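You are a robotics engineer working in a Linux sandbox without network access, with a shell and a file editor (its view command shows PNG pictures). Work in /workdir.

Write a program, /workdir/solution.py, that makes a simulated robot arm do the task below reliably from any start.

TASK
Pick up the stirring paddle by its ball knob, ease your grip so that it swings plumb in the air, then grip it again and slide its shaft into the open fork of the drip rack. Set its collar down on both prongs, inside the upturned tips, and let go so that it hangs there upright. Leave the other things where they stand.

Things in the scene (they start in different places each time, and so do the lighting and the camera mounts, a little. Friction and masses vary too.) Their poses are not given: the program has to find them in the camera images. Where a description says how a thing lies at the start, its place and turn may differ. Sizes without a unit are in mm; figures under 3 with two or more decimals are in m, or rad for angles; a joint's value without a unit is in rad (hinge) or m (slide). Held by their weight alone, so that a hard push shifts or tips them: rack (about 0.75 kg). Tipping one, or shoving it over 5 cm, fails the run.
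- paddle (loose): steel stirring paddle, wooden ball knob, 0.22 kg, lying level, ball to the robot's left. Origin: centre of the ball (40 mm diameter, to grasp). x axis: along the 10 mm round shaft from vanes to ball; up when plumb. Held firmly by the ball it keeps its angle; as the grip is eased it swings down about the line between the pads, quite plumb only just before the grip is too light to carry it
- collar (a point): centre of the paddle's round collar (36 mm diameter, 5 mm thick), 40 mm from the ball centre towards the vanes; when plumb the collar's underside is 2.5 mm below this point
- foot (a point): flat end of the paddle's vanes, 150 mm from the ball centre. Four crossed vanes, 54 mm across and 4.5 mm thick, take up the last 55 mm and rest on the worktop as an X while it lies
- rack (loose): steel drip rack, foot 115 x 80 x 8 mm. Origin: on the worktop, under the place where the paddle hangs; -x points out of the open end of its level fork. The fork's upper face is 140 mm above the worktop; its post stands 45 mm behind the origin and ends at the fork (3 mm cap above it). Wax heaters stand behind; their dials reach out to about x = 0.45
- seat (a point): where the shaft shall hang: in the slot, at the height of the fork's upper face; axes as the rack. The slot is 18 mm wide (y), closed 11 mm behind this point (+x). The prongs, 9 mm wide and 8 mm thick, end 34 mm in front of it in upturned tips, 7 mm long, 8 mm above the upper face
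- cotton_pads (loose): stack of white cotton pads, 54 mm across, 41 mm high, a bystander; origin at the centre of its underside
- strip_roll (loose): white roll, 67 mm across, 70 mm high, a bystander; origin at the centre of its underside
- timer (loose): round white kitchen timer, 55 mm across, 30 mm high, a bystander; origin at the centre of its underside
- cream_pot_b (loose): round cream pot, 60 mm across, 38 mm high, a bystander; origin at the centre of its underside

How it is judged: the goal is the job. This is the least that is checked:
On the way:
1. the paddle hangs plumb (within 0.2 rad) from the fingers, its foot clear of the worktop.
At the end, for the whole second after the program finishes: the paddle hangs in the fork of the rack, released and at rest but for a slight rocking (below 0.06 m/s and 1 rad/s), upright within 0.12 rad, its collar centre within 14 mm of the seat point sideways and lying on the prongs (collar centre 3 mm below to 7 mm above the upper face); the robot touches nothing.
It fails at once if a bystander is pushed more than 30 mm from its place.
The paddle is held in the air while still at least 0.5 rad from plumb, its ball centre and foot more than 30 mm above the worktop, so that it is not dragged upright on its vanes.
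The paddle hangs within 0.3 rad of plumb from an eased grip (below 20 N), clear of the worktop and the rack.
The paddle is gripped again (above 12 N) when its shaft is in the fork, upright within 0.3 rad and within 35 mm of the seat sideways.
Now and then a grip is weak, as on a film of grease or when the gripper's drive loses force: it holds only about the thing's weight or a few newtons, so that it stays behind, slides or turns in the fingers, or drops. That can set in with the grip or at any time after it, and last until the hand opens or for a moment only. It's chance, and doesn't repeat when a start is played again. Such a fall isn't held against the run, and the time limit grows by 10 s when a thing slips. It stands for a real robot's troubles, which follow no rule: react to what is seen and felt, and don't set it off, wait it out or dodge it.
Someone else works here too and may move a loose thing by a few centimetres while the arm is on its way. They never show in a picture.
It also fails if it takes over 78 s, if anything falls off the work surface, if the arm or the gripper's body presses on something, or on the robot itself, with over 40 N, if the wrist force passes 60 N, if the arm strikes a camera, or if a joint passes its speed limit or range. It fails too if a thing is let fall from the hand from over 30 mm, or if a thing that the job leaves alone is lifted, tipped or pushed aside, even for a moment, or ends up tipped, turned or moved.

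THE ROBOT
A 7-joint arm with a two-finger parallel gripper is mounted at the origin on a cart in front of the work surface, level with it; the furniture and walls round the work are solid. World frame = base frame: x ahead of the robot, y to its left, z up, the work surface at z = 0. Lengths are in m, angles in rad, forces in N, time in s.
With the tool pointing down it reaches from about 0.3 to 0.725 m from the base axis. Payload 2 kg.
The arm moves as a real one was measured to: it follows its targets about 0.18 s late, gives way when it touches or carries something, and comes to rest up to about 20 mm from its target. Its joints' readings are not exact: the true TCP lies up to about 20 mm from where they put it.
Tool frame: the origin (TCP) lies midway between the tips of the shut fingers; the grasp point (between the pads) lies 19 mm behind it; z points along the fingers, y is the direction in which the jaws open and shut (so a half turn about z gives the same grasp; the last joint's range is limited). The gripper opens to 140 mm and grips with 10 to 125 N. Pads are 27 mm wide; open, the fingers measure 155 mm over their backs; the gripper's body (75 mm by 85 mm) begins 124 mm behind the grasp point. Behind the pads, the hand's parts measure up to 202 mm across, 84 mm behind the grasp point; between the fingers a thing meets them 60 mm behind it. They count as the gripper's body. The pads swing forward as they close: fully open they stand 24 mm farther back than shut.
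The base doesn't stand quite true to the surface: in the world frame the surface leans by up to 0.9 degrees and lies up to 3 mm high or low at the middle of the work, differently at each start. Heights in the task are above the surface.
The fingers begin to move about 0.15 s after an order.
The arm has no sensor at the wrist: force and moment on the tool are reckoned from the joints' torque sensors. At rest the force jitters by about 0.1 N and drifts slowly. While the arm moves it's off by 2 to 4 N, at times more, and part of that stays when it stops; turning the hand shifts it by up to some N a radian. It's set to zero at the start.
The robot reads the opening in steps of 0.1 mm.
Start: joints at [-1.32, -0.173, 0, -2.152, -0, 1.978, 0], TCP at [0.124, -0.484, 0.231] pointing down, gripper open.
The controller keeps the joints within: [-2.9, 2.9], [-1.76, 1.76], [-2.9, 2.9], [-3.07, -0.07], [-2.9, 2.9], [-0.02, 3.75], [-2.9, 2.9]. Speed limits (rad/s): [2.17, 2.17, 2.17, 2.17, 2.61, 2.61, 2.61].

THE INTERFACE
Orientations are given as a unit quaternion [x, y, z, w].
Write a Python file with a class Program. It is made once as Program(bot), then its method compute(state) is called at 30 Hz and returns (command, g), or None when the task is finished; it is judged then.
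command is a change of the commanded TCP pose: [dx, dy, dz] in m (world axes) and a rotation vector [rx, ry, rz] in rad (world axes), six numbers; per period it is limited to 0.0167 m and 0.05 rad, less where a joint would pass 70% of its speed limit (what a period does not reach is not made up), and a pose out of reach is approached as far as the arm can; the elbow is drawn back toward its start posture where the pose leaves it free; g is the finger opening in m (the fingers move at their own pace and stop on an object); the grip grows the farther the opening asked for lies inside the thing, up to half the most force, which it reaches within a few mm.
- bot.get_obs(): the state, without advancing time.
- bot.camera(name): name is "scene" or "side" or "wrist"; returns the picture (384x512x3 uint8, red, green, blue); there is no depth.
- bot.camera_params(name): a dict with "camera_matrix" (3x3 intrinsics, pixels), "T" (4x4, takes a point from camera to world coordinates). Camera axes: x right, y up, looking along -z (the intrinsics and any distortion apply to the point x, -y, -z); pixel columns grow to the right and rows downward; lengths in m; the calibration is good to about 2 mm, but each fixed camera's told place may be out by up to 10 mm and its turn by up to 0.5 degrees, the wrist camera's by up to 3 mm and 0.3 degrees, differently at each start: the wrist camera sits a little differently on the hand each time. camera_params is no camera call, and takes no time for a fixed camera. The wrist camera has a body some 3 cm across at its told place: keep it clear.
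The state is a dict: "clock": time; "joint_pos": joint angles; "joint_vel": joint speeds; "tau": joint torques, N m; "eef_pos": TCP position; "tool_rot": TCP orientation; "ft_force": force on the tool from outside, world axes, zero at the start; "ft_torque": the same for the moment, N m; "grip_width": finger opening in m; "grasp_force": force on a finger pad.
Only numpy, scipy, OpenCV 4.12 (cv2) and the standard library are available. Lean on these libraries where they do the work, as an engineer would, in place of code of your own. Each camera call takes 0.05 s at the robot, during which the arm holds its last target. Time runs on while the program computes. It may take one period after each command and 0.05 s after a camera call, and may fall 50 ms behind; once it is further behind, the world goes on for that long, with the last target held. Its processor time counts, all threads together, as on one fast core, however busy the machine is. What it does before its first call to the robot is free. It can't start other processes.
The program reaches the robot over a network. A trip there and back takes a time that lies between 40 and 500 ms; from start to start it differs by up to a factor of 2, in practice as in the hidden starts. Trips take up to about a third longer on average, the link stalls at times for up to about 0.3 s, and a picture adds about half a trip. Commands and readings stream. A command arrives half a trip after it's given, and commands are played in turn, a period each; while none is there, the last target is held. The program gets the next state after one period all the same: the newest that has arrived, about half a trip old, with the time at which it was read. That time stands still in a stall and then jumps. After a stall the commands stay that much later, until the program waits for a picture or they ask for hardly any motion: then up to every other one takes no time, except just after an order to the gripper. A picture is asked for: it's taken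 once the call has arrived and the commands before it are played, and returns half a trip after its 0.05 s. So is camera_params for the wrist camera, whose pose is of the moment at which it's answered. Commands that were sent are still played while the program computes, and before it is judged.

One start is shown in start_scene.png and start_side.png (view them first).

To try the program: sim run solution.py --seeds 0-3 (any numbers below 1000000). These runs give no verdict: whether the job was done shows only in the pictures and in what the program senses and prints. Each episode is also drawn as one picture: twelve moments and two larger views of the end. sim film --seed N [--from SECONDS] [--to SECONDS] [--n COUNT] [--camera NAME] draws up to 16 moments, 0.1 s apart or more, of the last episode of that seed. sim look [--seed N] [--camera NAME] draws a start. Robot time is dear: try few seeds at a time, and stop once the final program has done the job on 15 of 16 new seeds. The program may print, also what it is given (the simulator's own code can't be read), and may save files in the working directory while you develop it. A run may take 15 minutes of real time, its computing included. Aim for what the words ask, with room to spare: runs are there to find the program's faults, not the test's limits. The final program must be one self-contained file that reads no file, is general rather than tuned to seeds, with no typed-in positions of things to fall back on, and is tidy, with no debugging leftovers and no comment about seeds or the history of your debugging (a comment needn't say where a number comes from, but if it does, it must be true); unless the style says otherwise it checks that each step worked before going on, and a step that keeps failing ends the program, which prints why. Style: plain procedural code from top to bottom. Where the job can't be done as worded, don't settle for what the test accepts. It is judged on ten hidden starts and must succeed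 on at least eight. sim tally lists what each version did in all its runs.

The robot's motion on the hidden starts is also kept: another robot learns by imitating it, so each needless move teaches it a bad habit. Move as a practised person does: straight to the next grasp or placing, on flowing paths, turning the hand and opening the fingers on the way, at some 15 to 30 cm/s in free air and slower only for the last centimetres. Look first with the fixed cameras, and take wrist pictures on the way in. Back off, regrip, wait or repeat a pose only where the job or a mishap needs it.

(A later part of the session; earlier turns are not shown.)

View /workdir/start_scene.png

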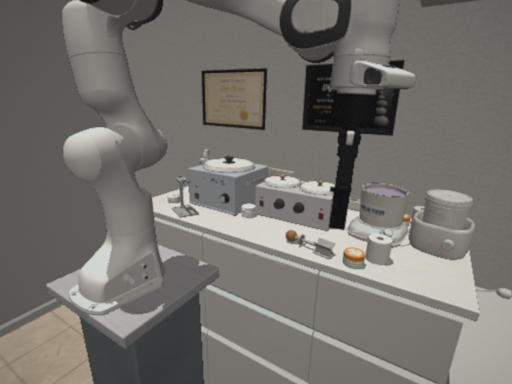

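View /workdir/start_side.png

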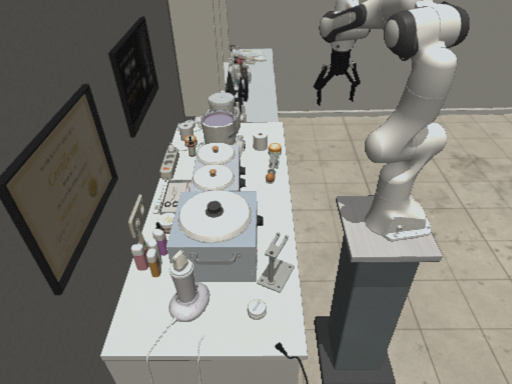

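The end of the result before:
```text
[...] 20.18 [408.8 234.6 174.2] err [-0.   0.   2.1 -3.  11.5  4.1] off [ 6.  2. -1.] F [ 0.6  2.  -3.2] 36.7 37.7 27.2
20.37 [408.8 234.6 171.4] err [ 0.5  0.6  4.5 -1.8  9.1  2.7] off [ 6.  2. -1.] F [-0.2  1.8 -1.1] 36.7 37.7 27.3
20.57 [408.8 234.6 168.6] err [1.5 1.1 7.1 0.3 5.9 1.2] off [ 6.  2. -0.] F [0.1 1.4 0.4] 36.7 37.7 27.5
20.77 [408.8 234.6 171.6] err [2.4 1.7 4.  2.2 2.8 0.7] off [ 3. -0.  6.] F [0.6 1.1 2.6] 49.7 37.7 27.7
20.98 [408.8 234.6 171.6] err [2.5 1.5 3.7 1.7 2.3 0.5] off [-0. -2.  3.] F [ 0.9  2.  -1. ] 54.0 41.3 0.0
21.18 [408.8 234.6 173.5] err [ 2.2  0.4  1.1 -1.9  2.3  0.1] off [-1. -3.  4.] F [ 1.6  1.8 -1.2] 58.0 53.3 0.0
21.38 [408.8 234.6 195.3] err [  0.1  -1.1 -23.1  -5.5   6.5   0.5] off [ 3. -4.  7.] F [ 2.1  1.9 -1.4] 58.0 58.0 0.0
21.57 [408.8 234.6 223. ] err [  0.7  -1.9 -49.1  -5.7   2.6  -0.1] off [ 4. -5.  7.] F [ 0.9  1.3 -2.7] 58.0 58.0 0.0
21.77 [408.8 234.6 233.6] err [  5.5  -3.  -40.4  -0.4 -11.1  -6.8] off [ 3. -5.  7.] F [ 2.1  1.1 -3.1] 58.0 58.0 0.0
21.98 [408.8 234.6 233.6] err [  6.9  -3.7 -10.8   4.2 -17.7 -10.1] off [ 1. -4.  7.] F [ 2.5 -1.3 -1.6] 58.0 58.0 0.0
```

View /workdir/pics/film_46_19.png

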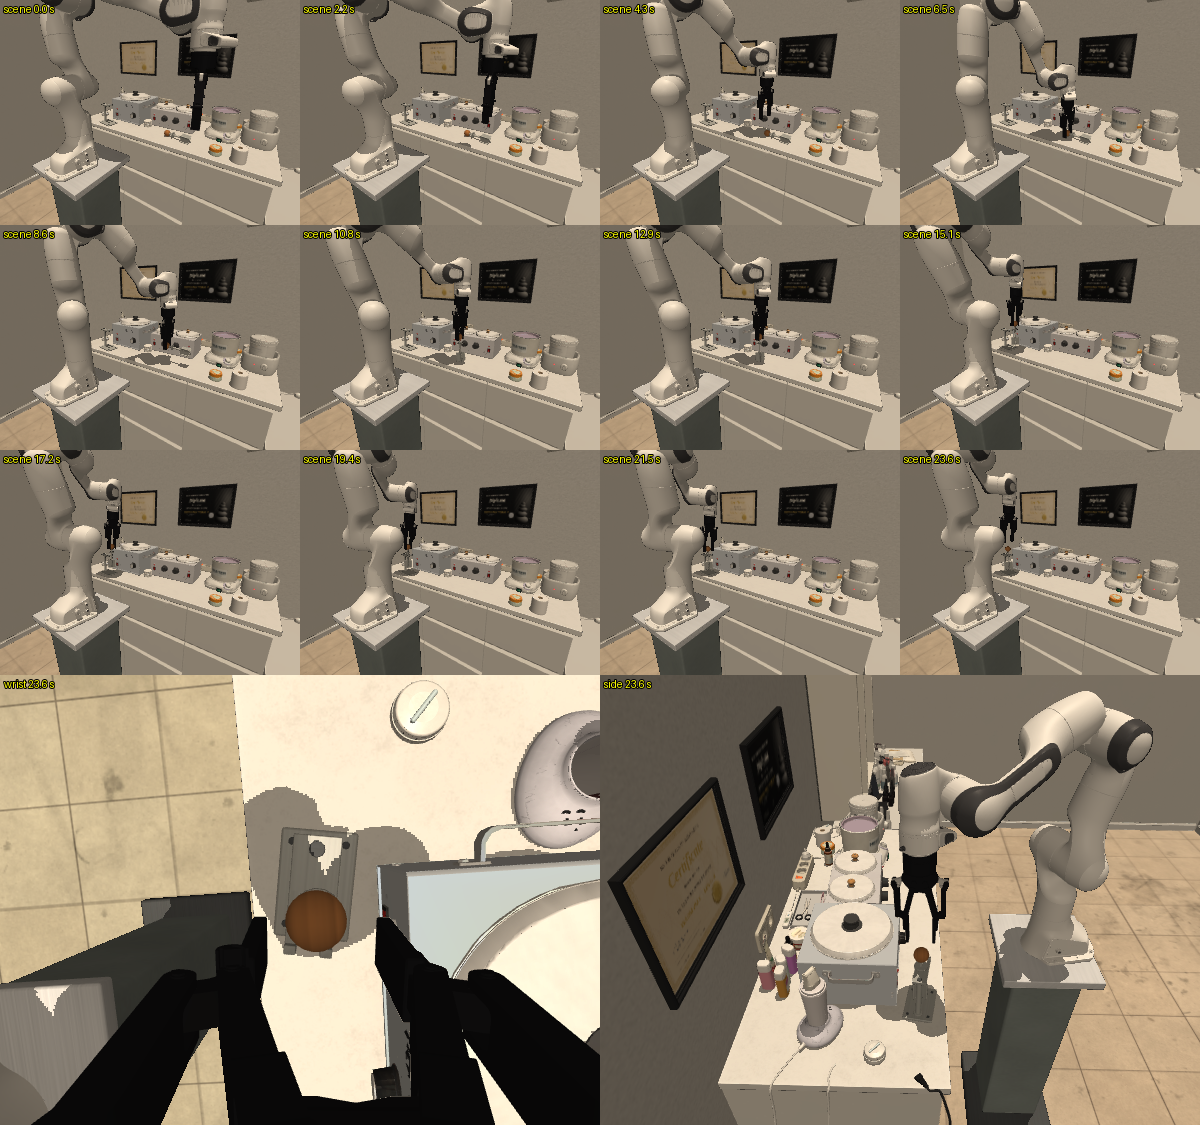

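```bash
cd /workdir && md5sum solution.py && sim run solution.py --seeds 100-103
```

```text
9a9a255302e3879871d026e9e6a9419b  solution.py
seed 100: ran (23.0 s, 0.82 s of it while the program computed)
  peaks (forces smoothed over 0.04 s; joint_speed as a share of its limit): {'wrist_N': 10.7, 'joint_speed': 0.31}
  printed:
    The paddle hangs in the rack.
seed 101: ran (23.27 s, 0.86 s of it while the program computed)
  peaks (forces smoothed over 0.04 s; joint_speed as a share of its limit): {'wrist_N': 4.28, 'joint_speed': 0.29}
  printed:
    The paddle hangs in the rack.
seed 102: ran (20.24 s, 0.92 s of it while the program computed)
  peaks (forces smoothed over 0.04 s; joint_speed as a share of its limit): {'wrist_N': 5.62, 'joint_speed': 0.27}; upsets: ['paddle was moved 26 mm at 2.3 s']
  printed:
    The paddle hangs in the rack.
seed 103: ran (25.3 s, 0.97 s of it while the program computed)
  peaks (forces smoothed over 0.04 s; joint_speed as a share of its limit): {'wrist_N': 4.23, 'joint_speed': 0.4}; upsets: ['paddle was moved 18 mm at 2.4 s']
  printed:
    The paddle hangs in the rack.
seed 100 drawn, picture: /workdir/pics/film_50_100.png
seed 101 drawn, picture: /workdir/pics/film_50_101.png
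seed 102 drawn, picture: /workdir/pics/film_50_102.png
seed 103 drawn, picture: /workdir/pics/film_50_103.png
4 run
```

```bash
cd /workdir && cat > ends.py <<'E'
import sys,glob,cv2,numpy as np,os
ims=[]
for s in sys.argv[1:]:
    f=max(glob.glob(f'pics/film_*_{s}.png'),key=os.path.getmtime);i=cv2.imread(f)[675:].copy()
    cv2.putText(i,s,(10,50),0,1,(0,0,255),2);ims.append(i)
cv2.imwrite('a.png',np.vstack(ims))
E
python3 ends.py 100 101 102 103
```

View /workdir/a.png

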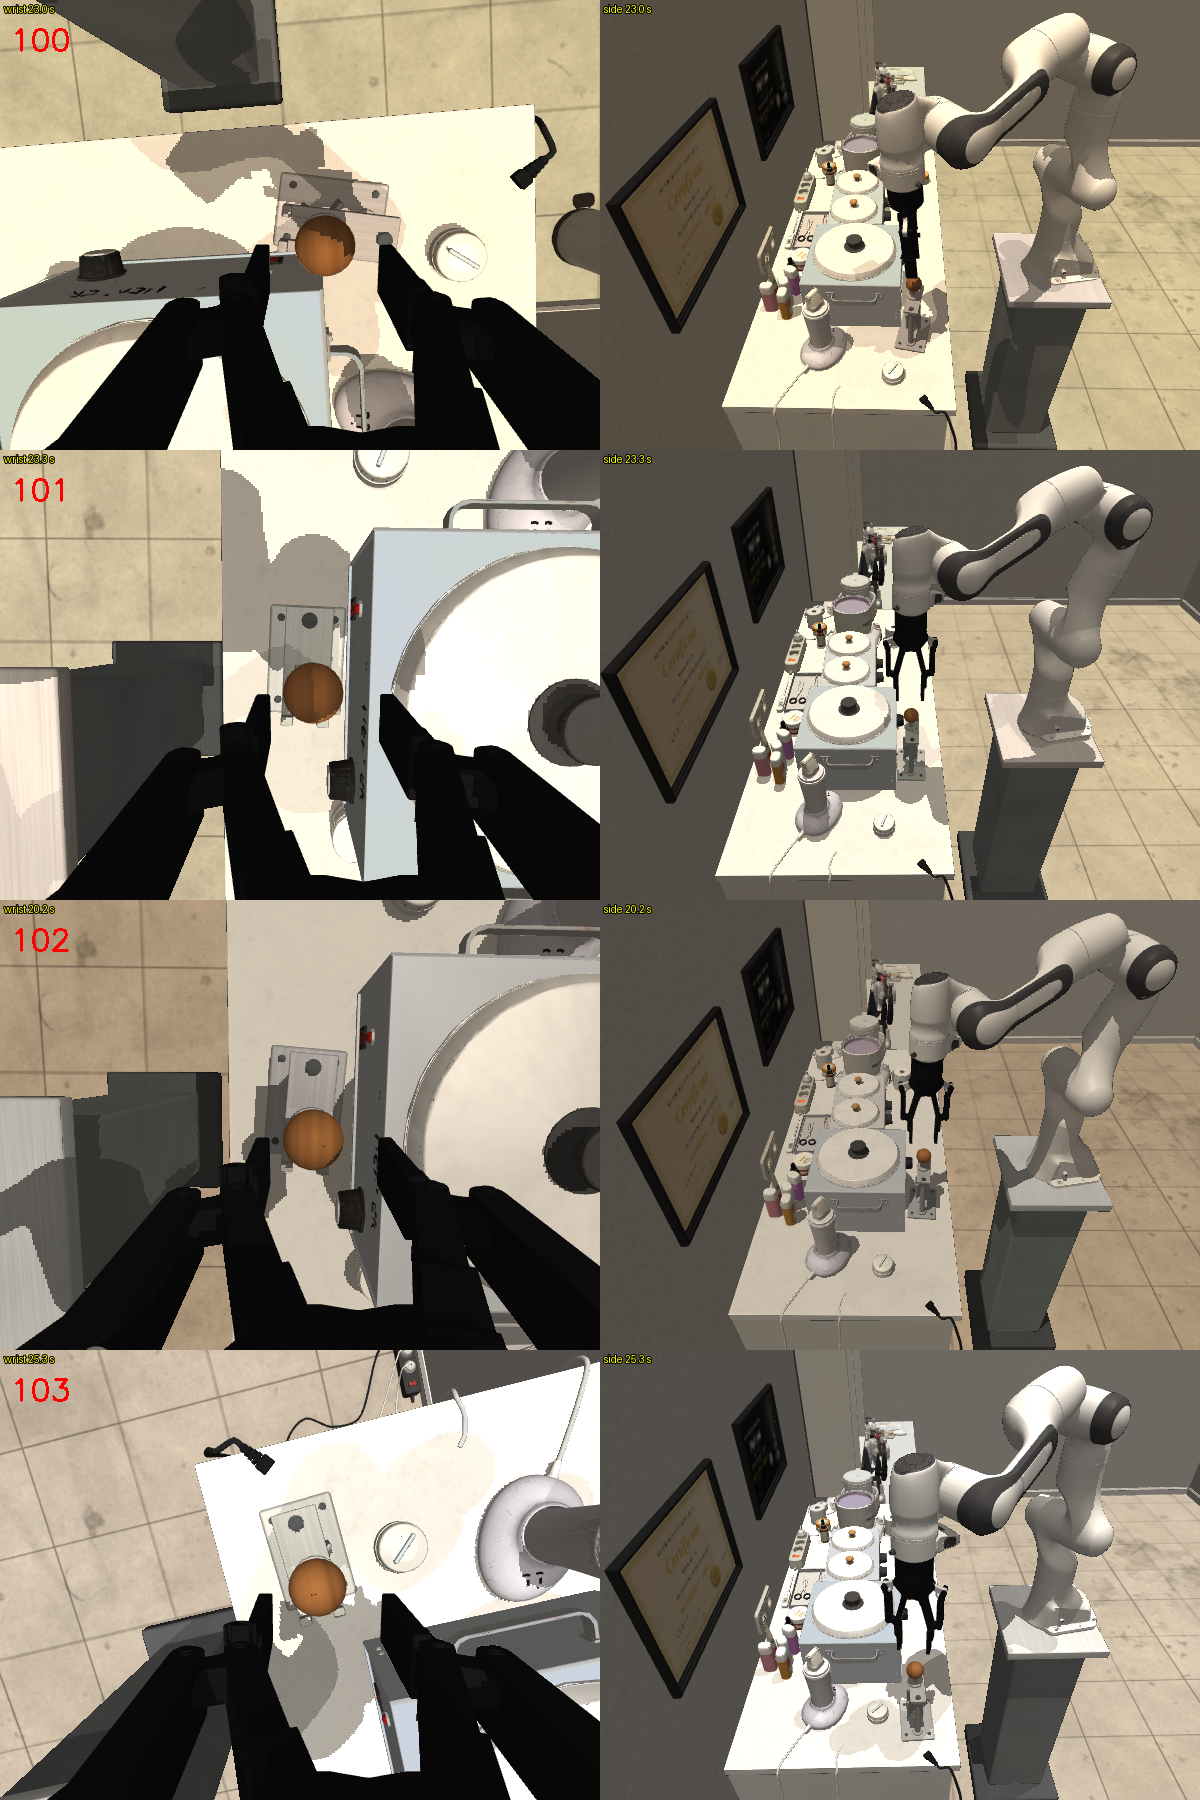

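```bash
cd /workdir && sim run solution.py --seeds 104-107 | sed 's/(forces smoothed.*limit)//' && python3 ends.py 104 105 106 107
```

View /workdir/a.png

```text
seed 104: ran (29.6 s, 0.98 s of it while the program computed)
  peaks : {'wrist_N': 3.93, 'joint_speed': 0.33}
  printed:
    The paddle hangs in the rack.
seed 105: ran (24.25 s, 0.97 s of it while the program computed)
  peaks : {'wrist_N': 3.9, 'joint_speed': 0.39}; upsets: ['paddle was moved 29 mm at 2.4 s']
  printed:
    The paddle hangs in the rack.
seed 106: ran (22.73 s, 0.84 s of it while the program computed)
  peaks : {'wrist_N': 5.22, 'joint_speed': 0.34}
  printed:
    The paddle hangs in the rack.
seed 107: ran (31.49 s, 0.94 s of it while the program computed)
  peaks : {'wrist_N': 5.33, 'joint_speed': 0.46}
  printed:
    The paddle hangs in the rack.
seed 104 drawn, picture: /workdir/pics/film_54_104.png
seed 105 drawn, picture: /workdir/pics/film_54_105.png
seed 106 drawn, picture: /workdir/pics/film_54_106.png
seed 107 drawn, picture: /workdir/pics/film_54_107.png
4 run
```

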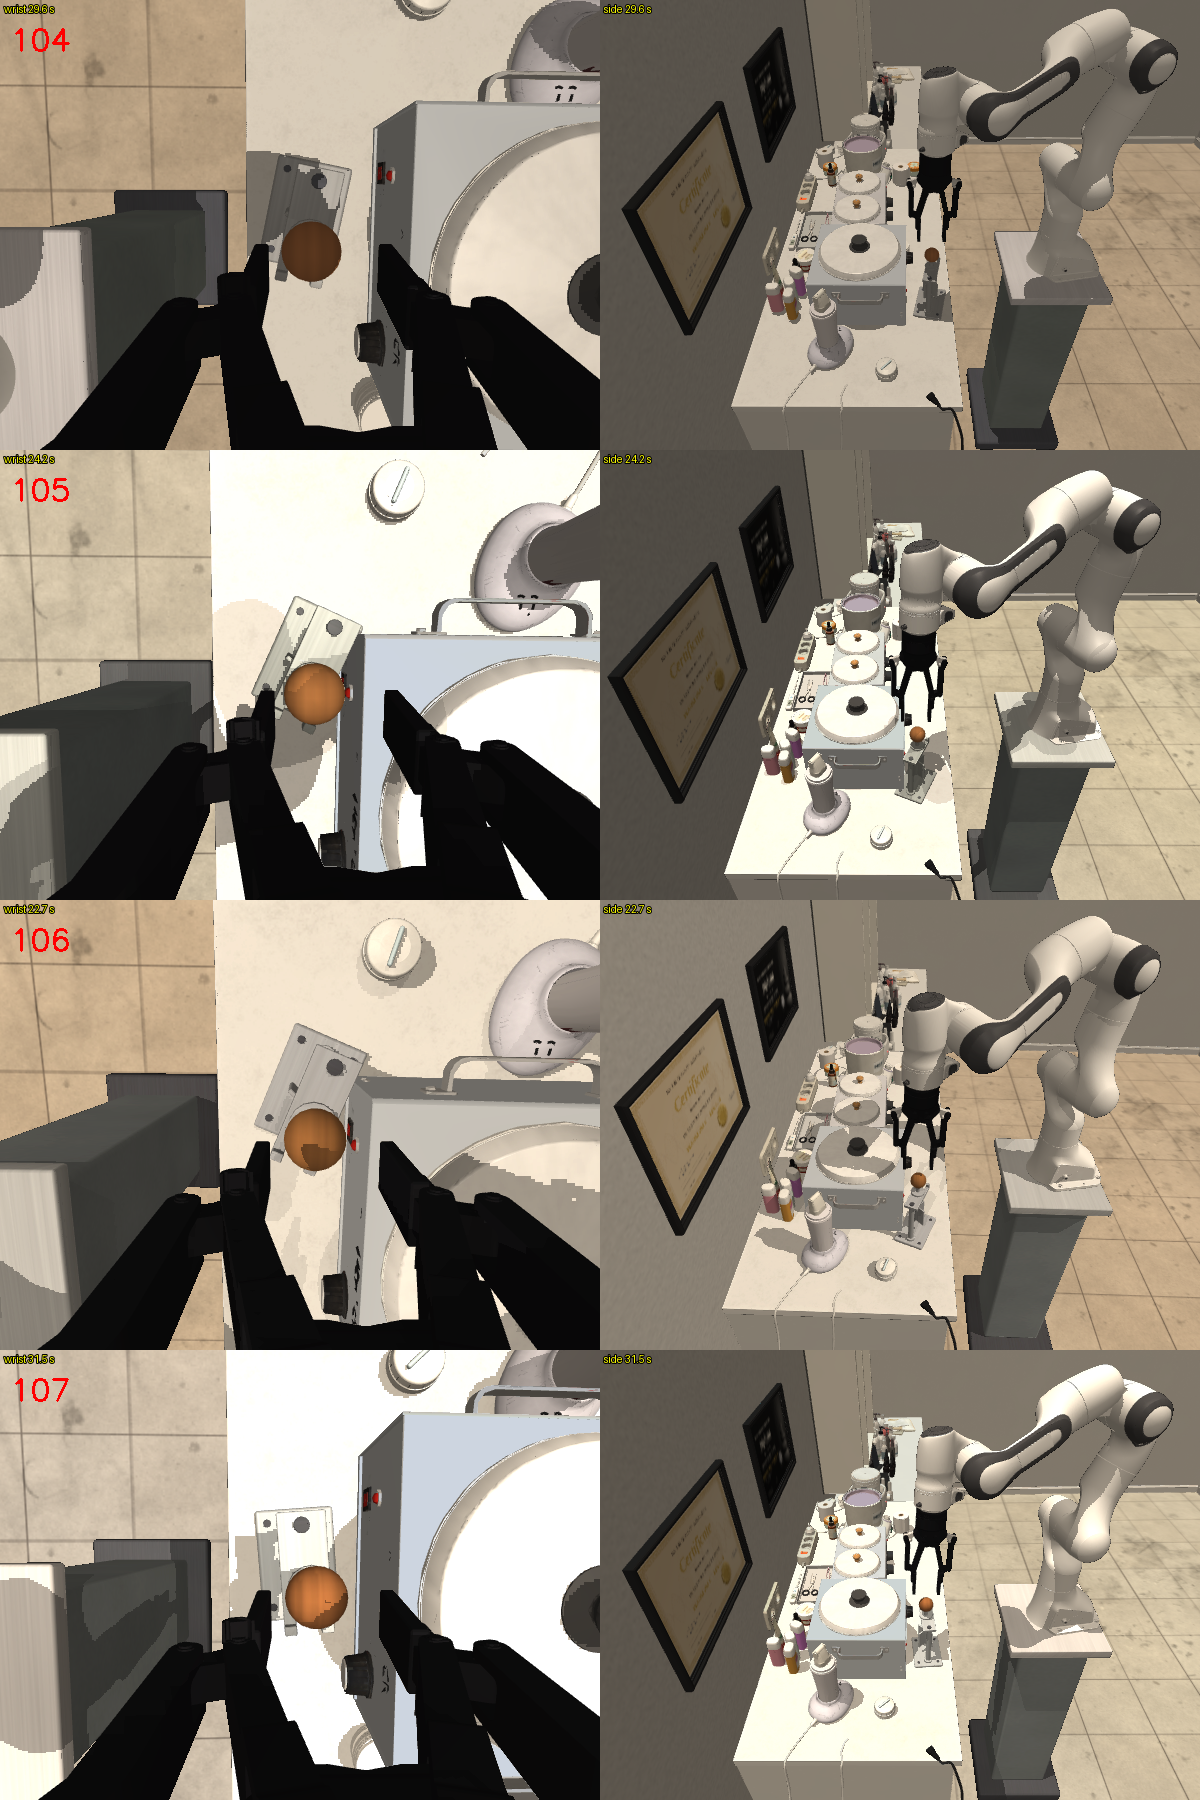

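View /workdir/pics/film_54_107.png

```bash
cd /workdir && sim run solution.py --seeds 108-111 | sed 's/(forces smoothed.*limit)//' && python3 ends.py 108 109 110 111
```

View /workdir/a.png

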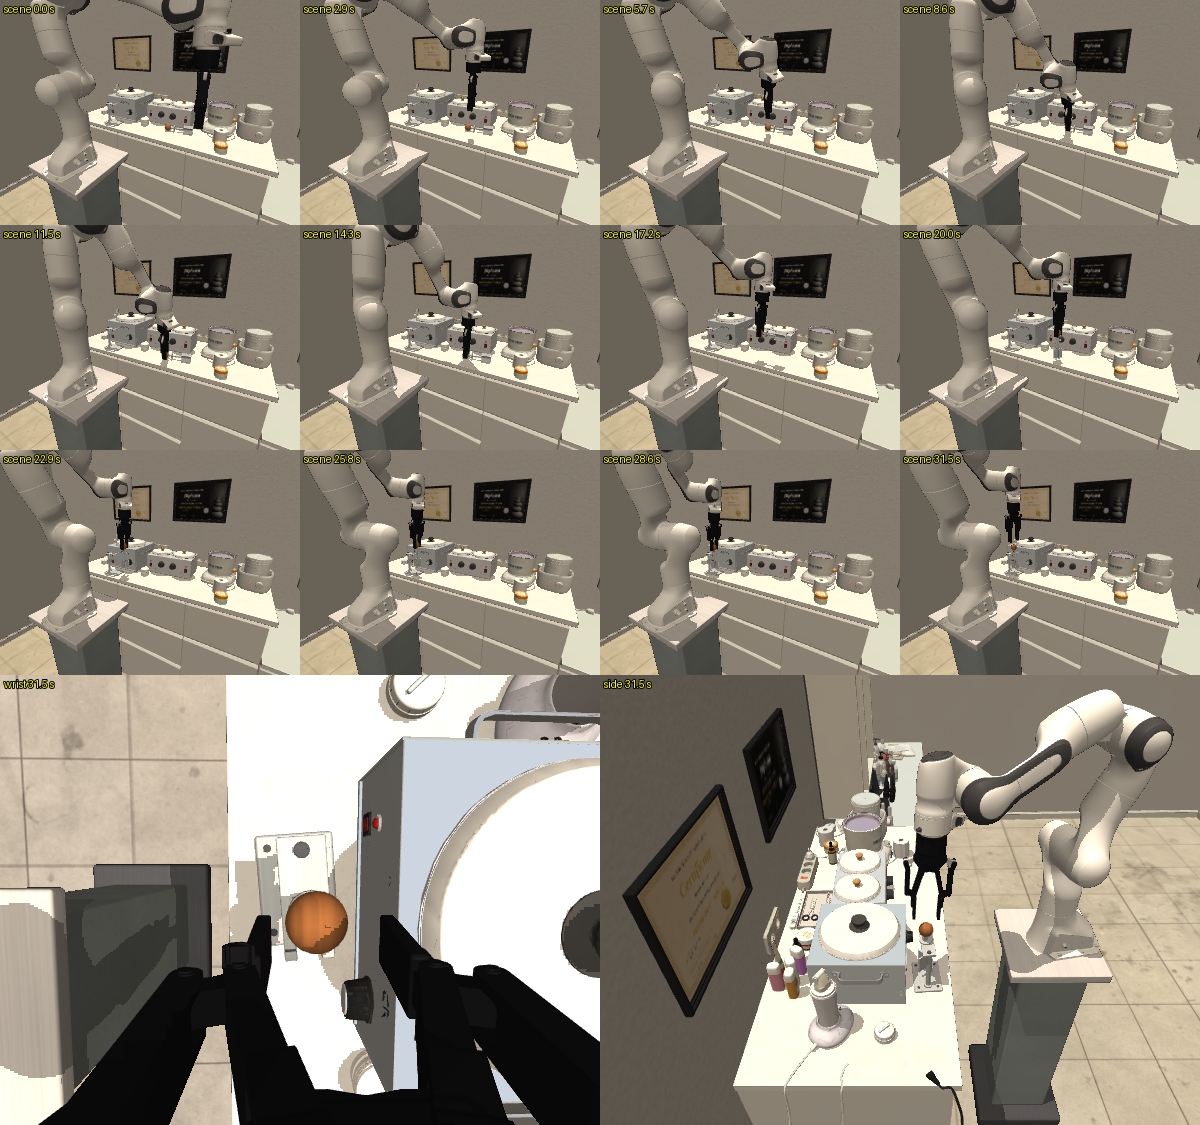

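```text
seed 108: ran (21.32 s, 0.91 s of it while the program computed)
  peaks : {'wrist_N': 5.26, 'joint_speed': 0.34}; upsets: ['paddle was moved 27 mm at 2.1 s']
  printed:
    The paddle hangs in the rack.
seed 109: ran (20.02 s, 0.88 s of it while the program computed)
  peaks : {'wrist_N': 3.52, 'joint_speed': 0.28}
  printed:
    The paddle hangs in the rack.
seed 110: ran (23.88 s, 0.91 s of it while the program computed)
  peaks : {'wrist_N': 5.0, 'joint_speed': 0.34}
  printed:
    The paddle hangs in the rack.
seed 111: ran (21.02 s, 0.87 s of it while the program computed)
  peaks : {'wrist_N': 4.38, 'joint_speed': 0.28}
  printed:
    The paddle hangs in the rack.
seed 108 drawn, picture: /workdir/pics/film_58_108.png
seed 109 drawn, picture: /workdir/pics/film_58_109.png
seed 110 drawn, picture: /workdir/pics/film_58_110.png
seed 111 drawn, picture: /workdir/pics/film_58_111.png
4 run
```

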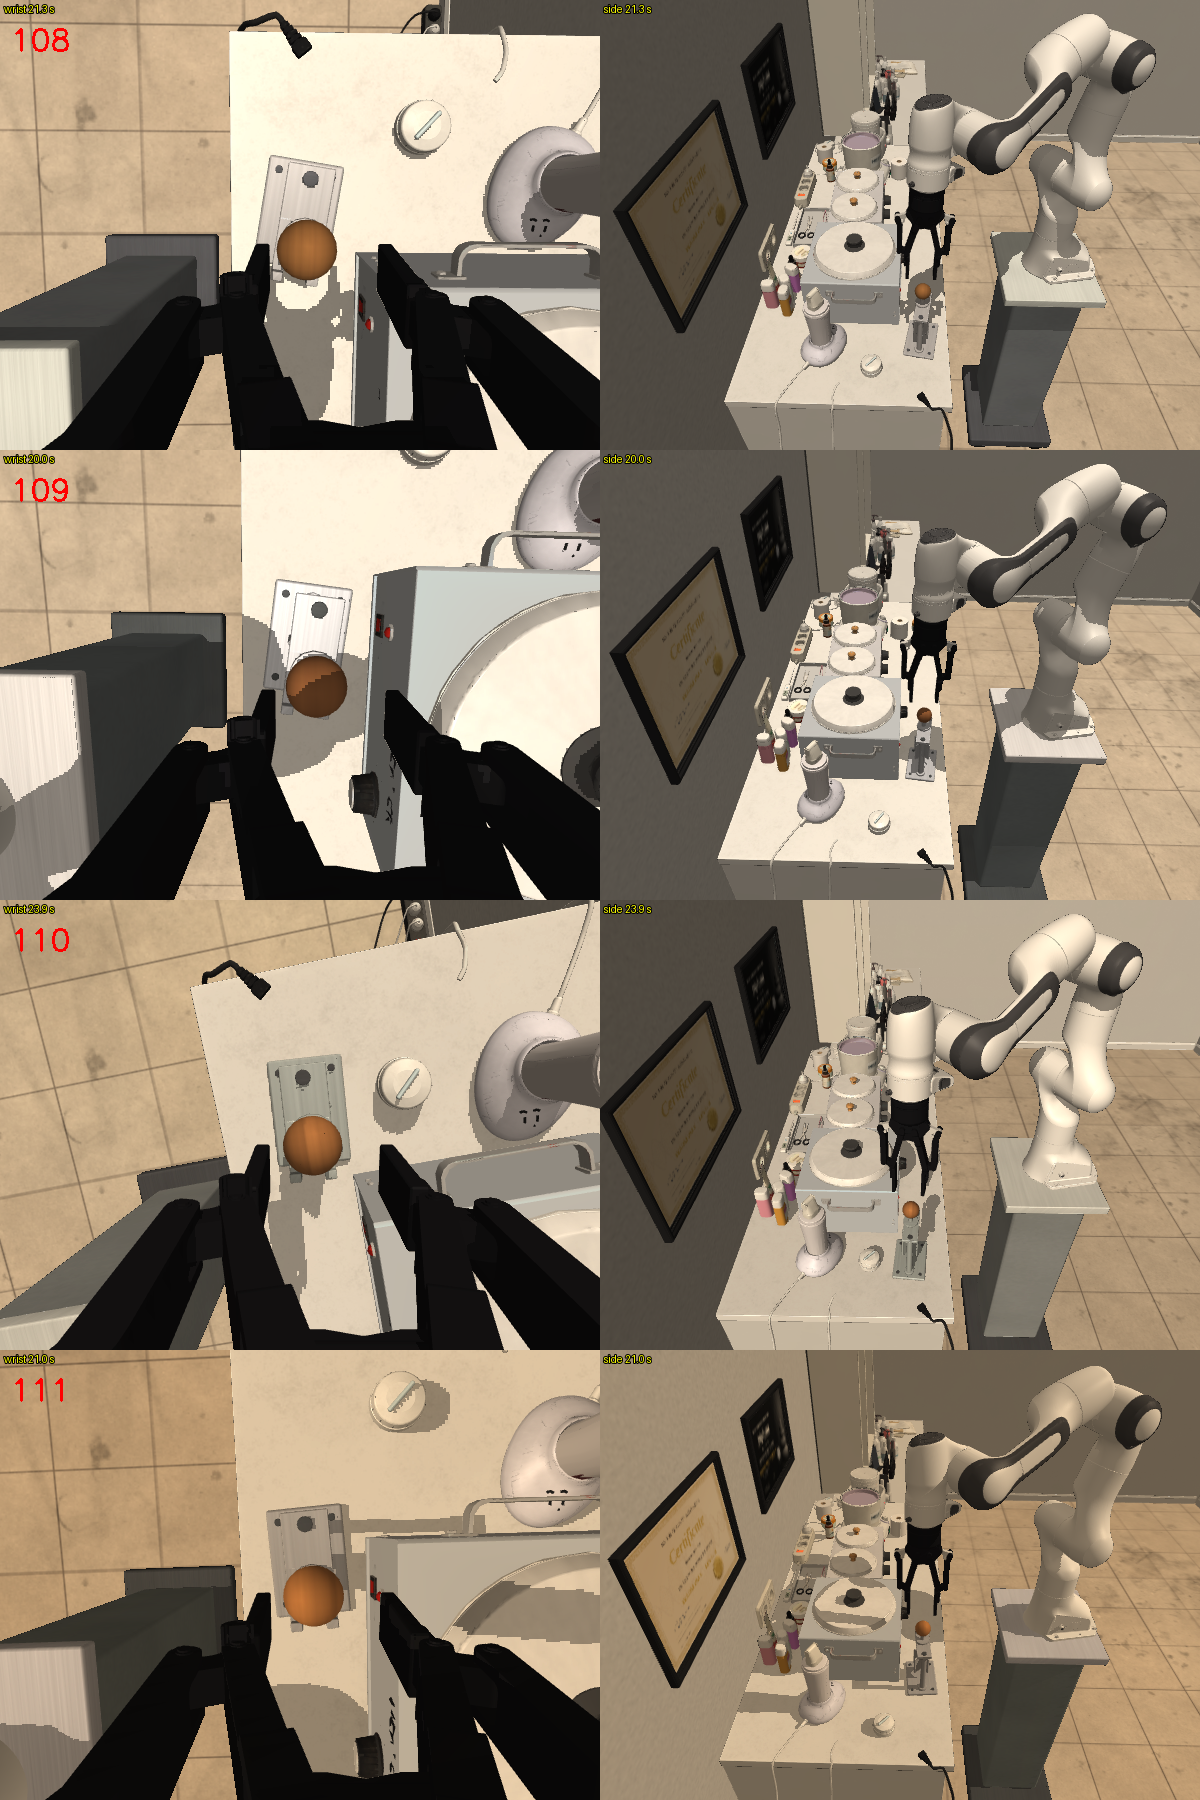

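```bash
cd /workdir && sim run solution.py --seeds 112-115 | sed 's/(forces smoothed.*limit)//' && python3 ends.py 112 113 114 115
```

View /workdir/a.png

View /workdir/pics/film_54_104.png

```text
seed 112: ran (21.67 s, 0.87 s of it while the program computed)
  peaks : {'wrist_N': 5.21, 'joint_speed': 0.25}
  printed:
    The paddle hangs in the rack.
seed 113: ran (21.2 s, 0.92 s of it while the program computed)
  peaks : {'wrist_N': 16.35, 'joint_speed': 0.33}
  printed:
    Stopped: the collar did not land on the prongs
seed 114: ran (21.36 s, 0.83 s of it while the program computed)
  peaks : {'wrist_N': 3.76, 'joint_speed': 0.23}
  printed:
    The paddle hangs in the rack.
seed 115: ran (20.6 s, 0.87 s of it while the program computed)
  peaks : {'wrist_N': 4.31, 'joint_speed': 0.37}
  printed:
    The paddle hangs in the rack.
seed 112 drawn, picture: /workdir/pics/film_62_112.png
seed 113 drawn, picture: /workdir/pics/film_62_113.png
seed 114 drawn, picture: /workdir/pics/film_62_114.png
seed 115 drawn, picture: /workdir/pics/film_62_115.png
4 run
```

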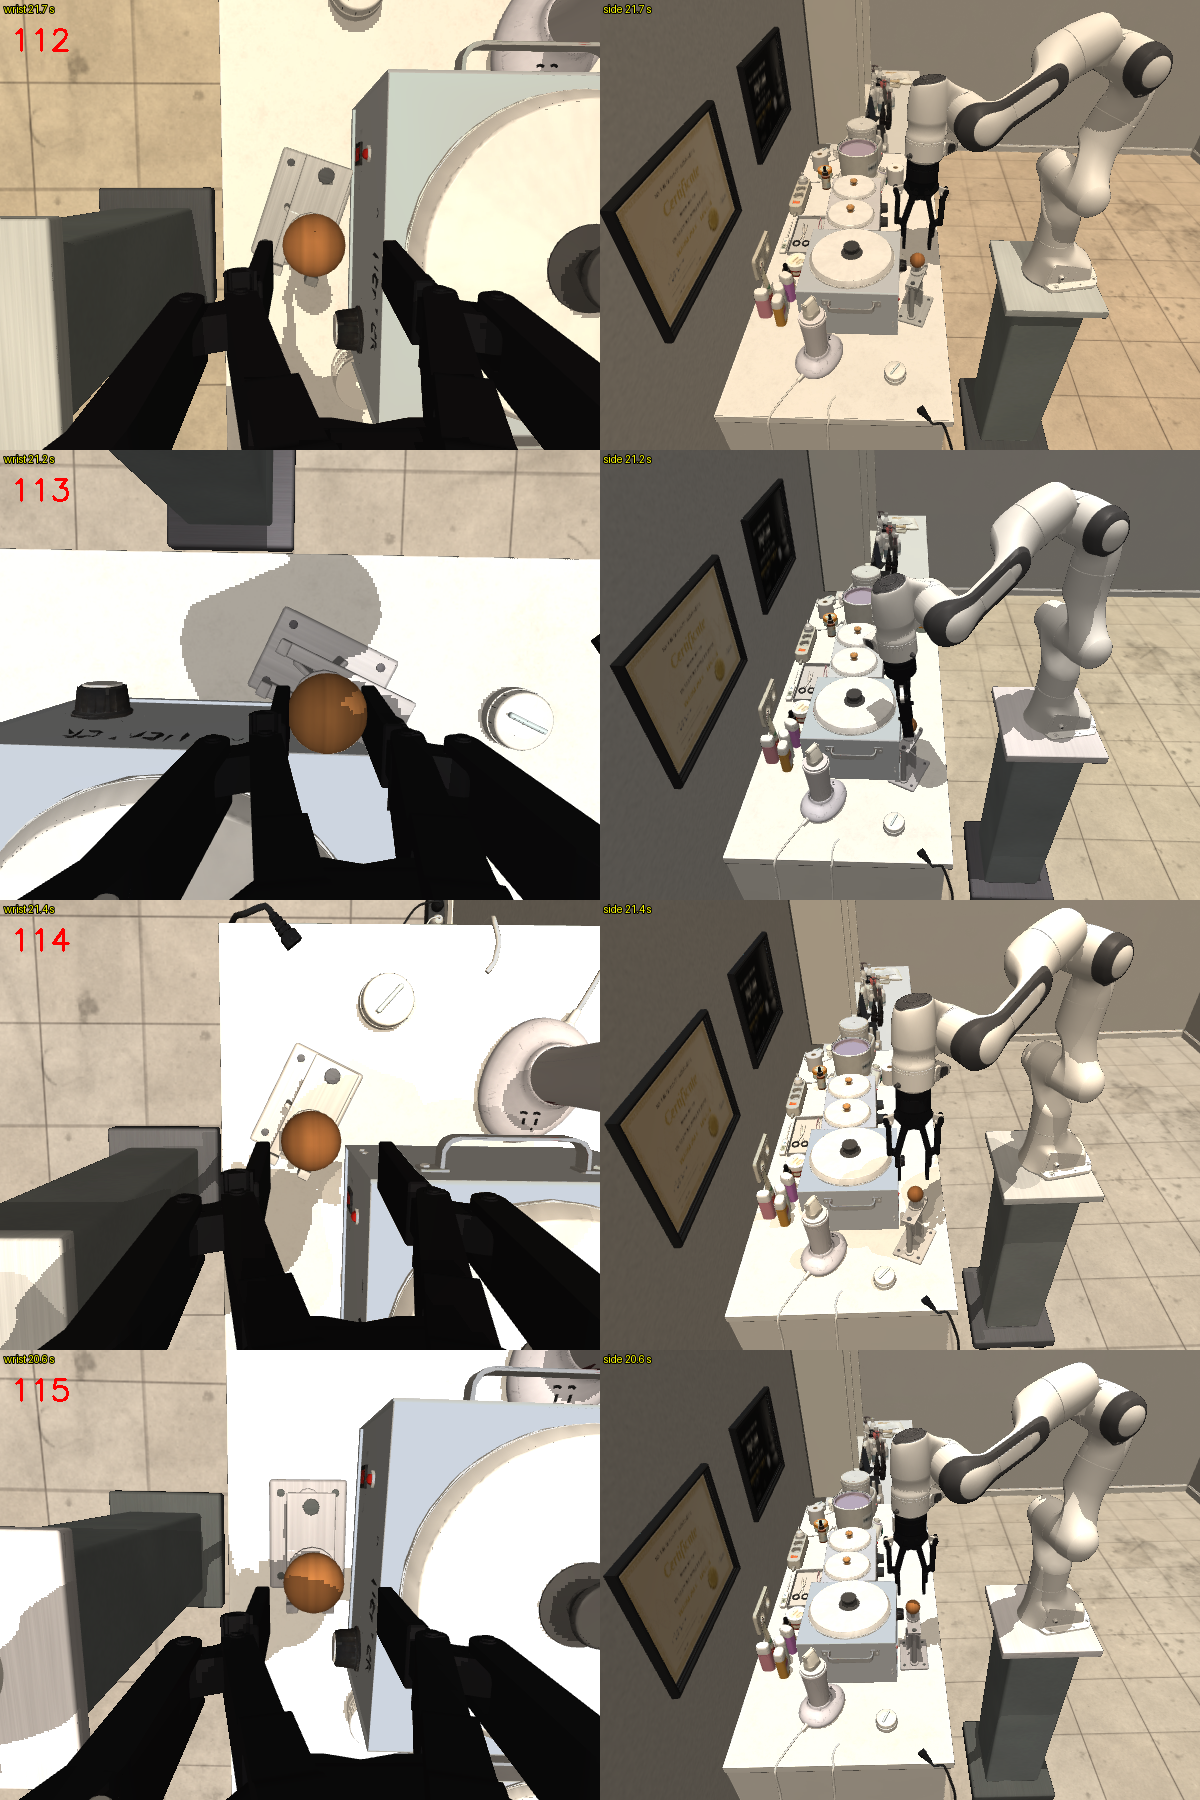

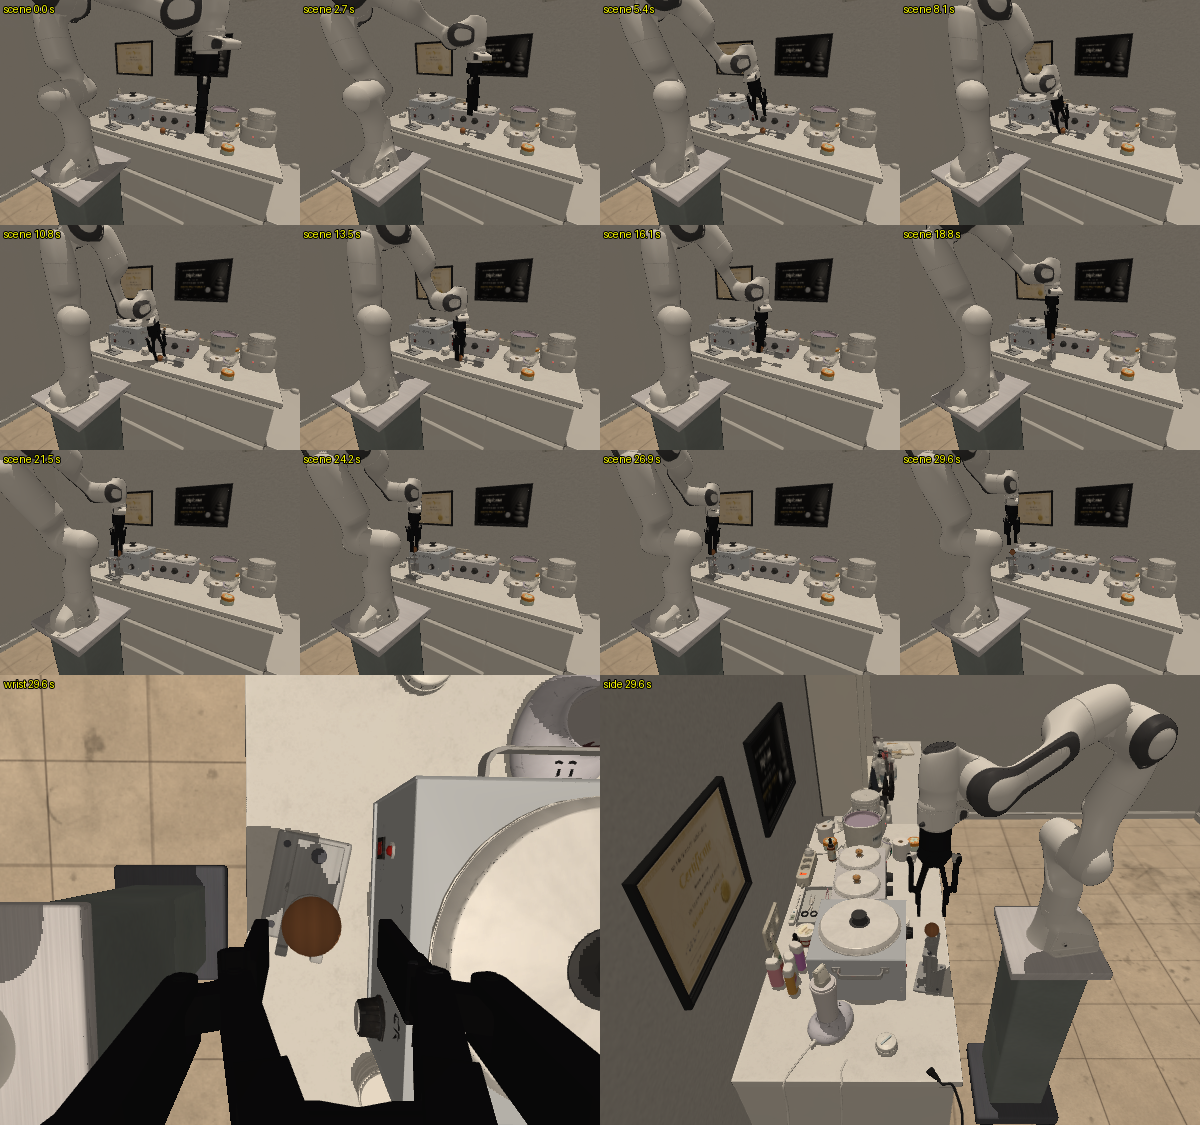

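```bash
cd /workdir && sim film --seed 113 --from 14 --to 21.2 --n 12 --camera wrist; sim film --seed 113 --from 17.5 --to 21.2 --n 4 --camera side; sim tally | tail -8; md5sum solution.py
```

```text
picture: /workdir/pics/part_1_113.png
picture: /workdir/pics/part_2_113.png
version 29, dbg.py: 1 runs, on seeds 21; peak wrist force 8 N, highest fall 0 mm, largest shift of a thing to be left alone 0 mm
version 30, dbg.py: 1 runs, on seeds 22; peak wrist force 4 N, highest fall 14 mm, largest shift of a thing to be left alone 0 mm
version 31, dbg.py: 1 runs, on seeds 23; peak wrist force 6 N, highest fall 8 mm, largest shift of a thing to be left alone 0 mm
version 32, dbg.py: 1 runs, on seeds 24; peak wrist force 6 N, highest fall 83 mm, largest shift of a thing to be left alone 0 mm
version 33, dbg.py: 1 runs, on seeds 25; peak wrist force 7 N, highest fall 0 mm, largest shift of a thing to be left alone 0 mm
version 34, dbg.py: 1 runs, on seeds 18; peak wrist force 8 N, highest fall 0 mm, largest shift of a thing to be left alone 0 mm
version 35, dbg.py: 1 runs, on seeds 19; peak wrist force 16 N, highest fall 0 mm, largest shift of a thing to be left alone 0 mm
version 36, solution.py as it stands: 16 runs, on seeds 100-115; peak wrist force 16 N, highest fall 0 mm, largest shift of a thing to be left alone 0 mm
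9a9a255302e3879871d026e9e6a9419b  solution.py
```

View /workdir/pics/part_1_113.png

View /workdir/pics/part_2_113.png

```bash
cd /workdir && sim tally
```

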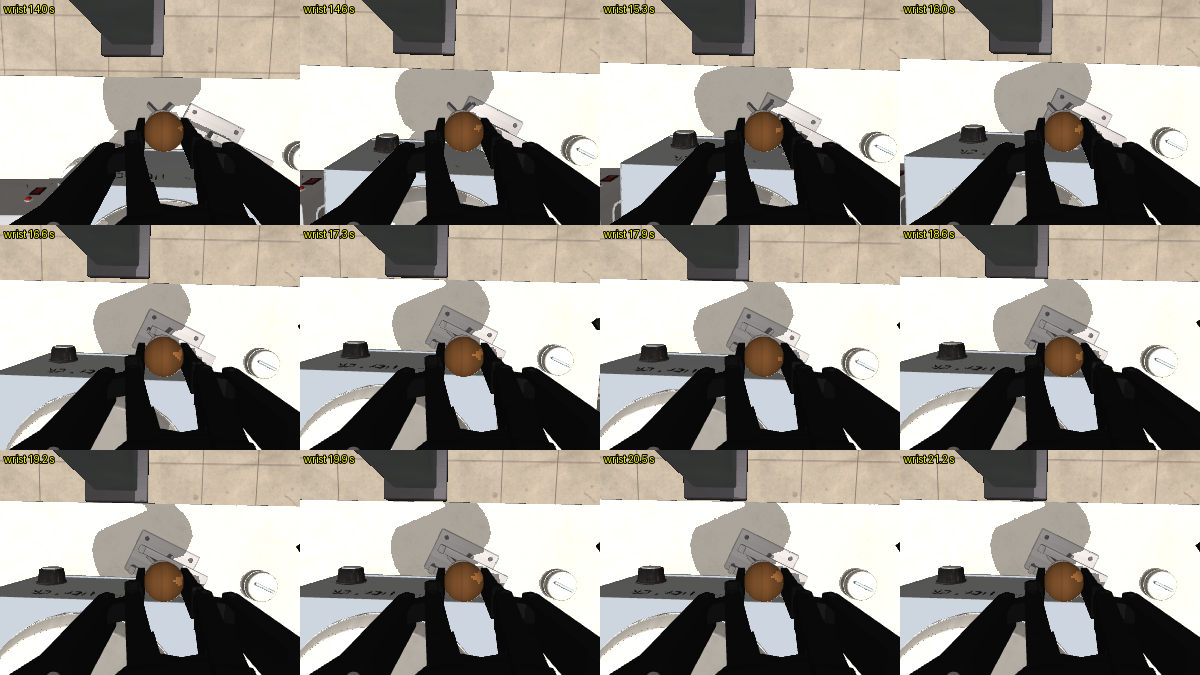

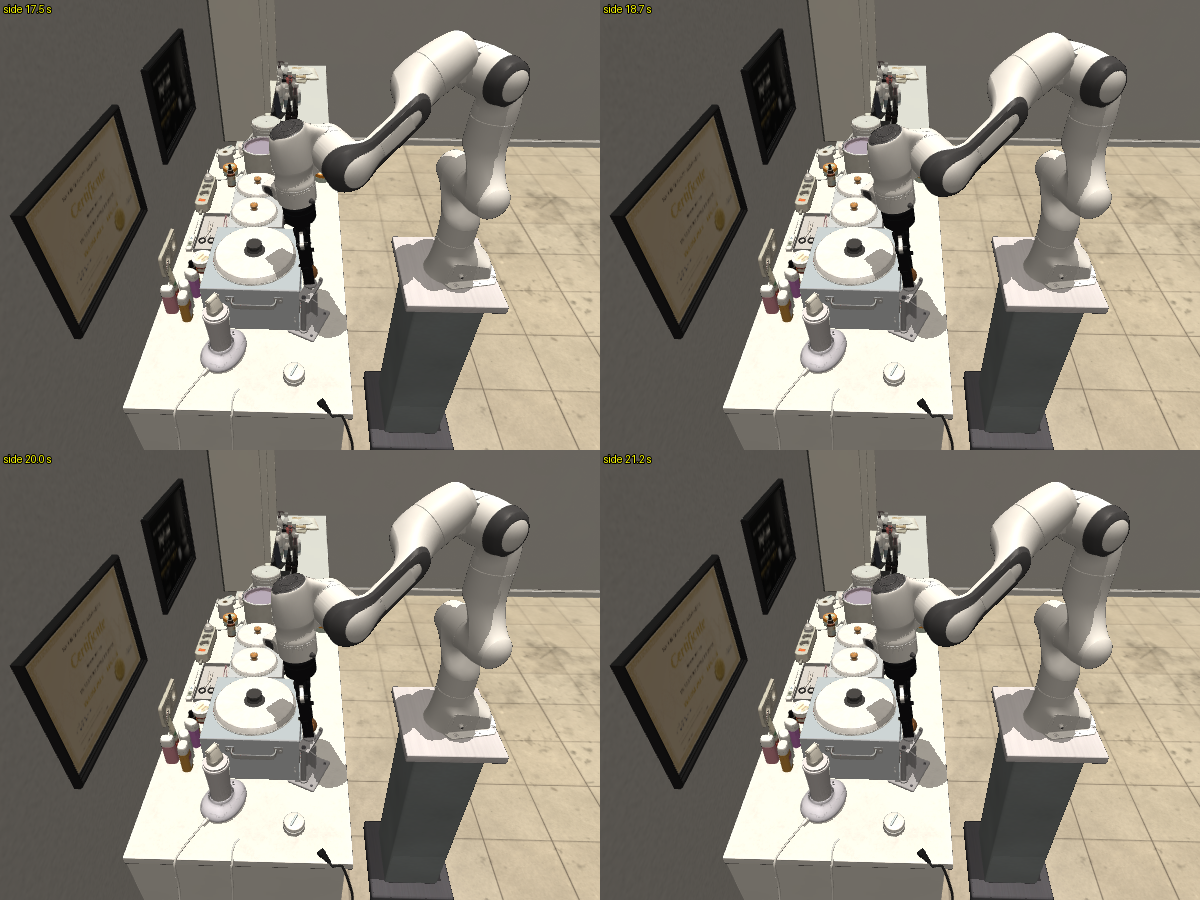

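```text
versions 1-24: 35 runs
version 25, dbg.py: 1 runs, on seeds 9; peak wrist force 5 N, highest fall 0 mm, largest shift of a thing to be left alone 0 mm
version 26, dbg.py: 1 runs, on seeds 6; peak wrist force 8 N, highest fall 0 mm, largest shift of a thing to be left alone 0 mm
version 27, dbg.py: 1 runs, on seeds 19; peak wrist force 8 N, highest fall 0 mm, largest shift of a thing to be left alone 0 mm
version 28, dbg.py: 1 runs, on seeds 20; peak wrist force 6 N, highest fall 0 mm, largest shift of a thing to be left alone 0 mm
version 29, dbg.py: 1 runs, on seeds 21; peak wrist force 8 N, highest fall 0 mm, largest shift of a thing to be left alone 0 mm
version 30, dbg.py: 1 runs, on seeds 22; peak wrist force 4 N, highest fall 14 mm, largest shift of a thing to be left alone 0 mm
version 31, dbg.py: 1 runs, on seeds 23; peak wrist force 6 N, highest fall 8 mm, largest shift of a thing to be left alone 0 mm
version 32, dbg.py: 1 runs, on seeds 24; peak wrist force 6 N, highest fall 83 mm, largest shift of a thing to be left alone 0 mm
version 33, dbg.py: 1 runs, on seeds 25; peak wrist force 7 N, highest fall 0 mm, largest shift of a thing to be left alone 0 mm
version 34, dbg.py: 1 runs, on seeds 18; peak wrist force 8 N, highest fall 0 mm, largest shift of a thing to be left alone 0 mm
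version 35, dbg.py: 1 runs, on seeds 19; peak wrist force 16 N, highest fall 0 mm, largest shift of a thing to be left alone 0 mm
version 36, solution.py as it stands: 16 runs, on seeds 100-115; peak wrist force 16 N, highest fall 0 mm, largest shift of a thing to be left alone 0 mm
```

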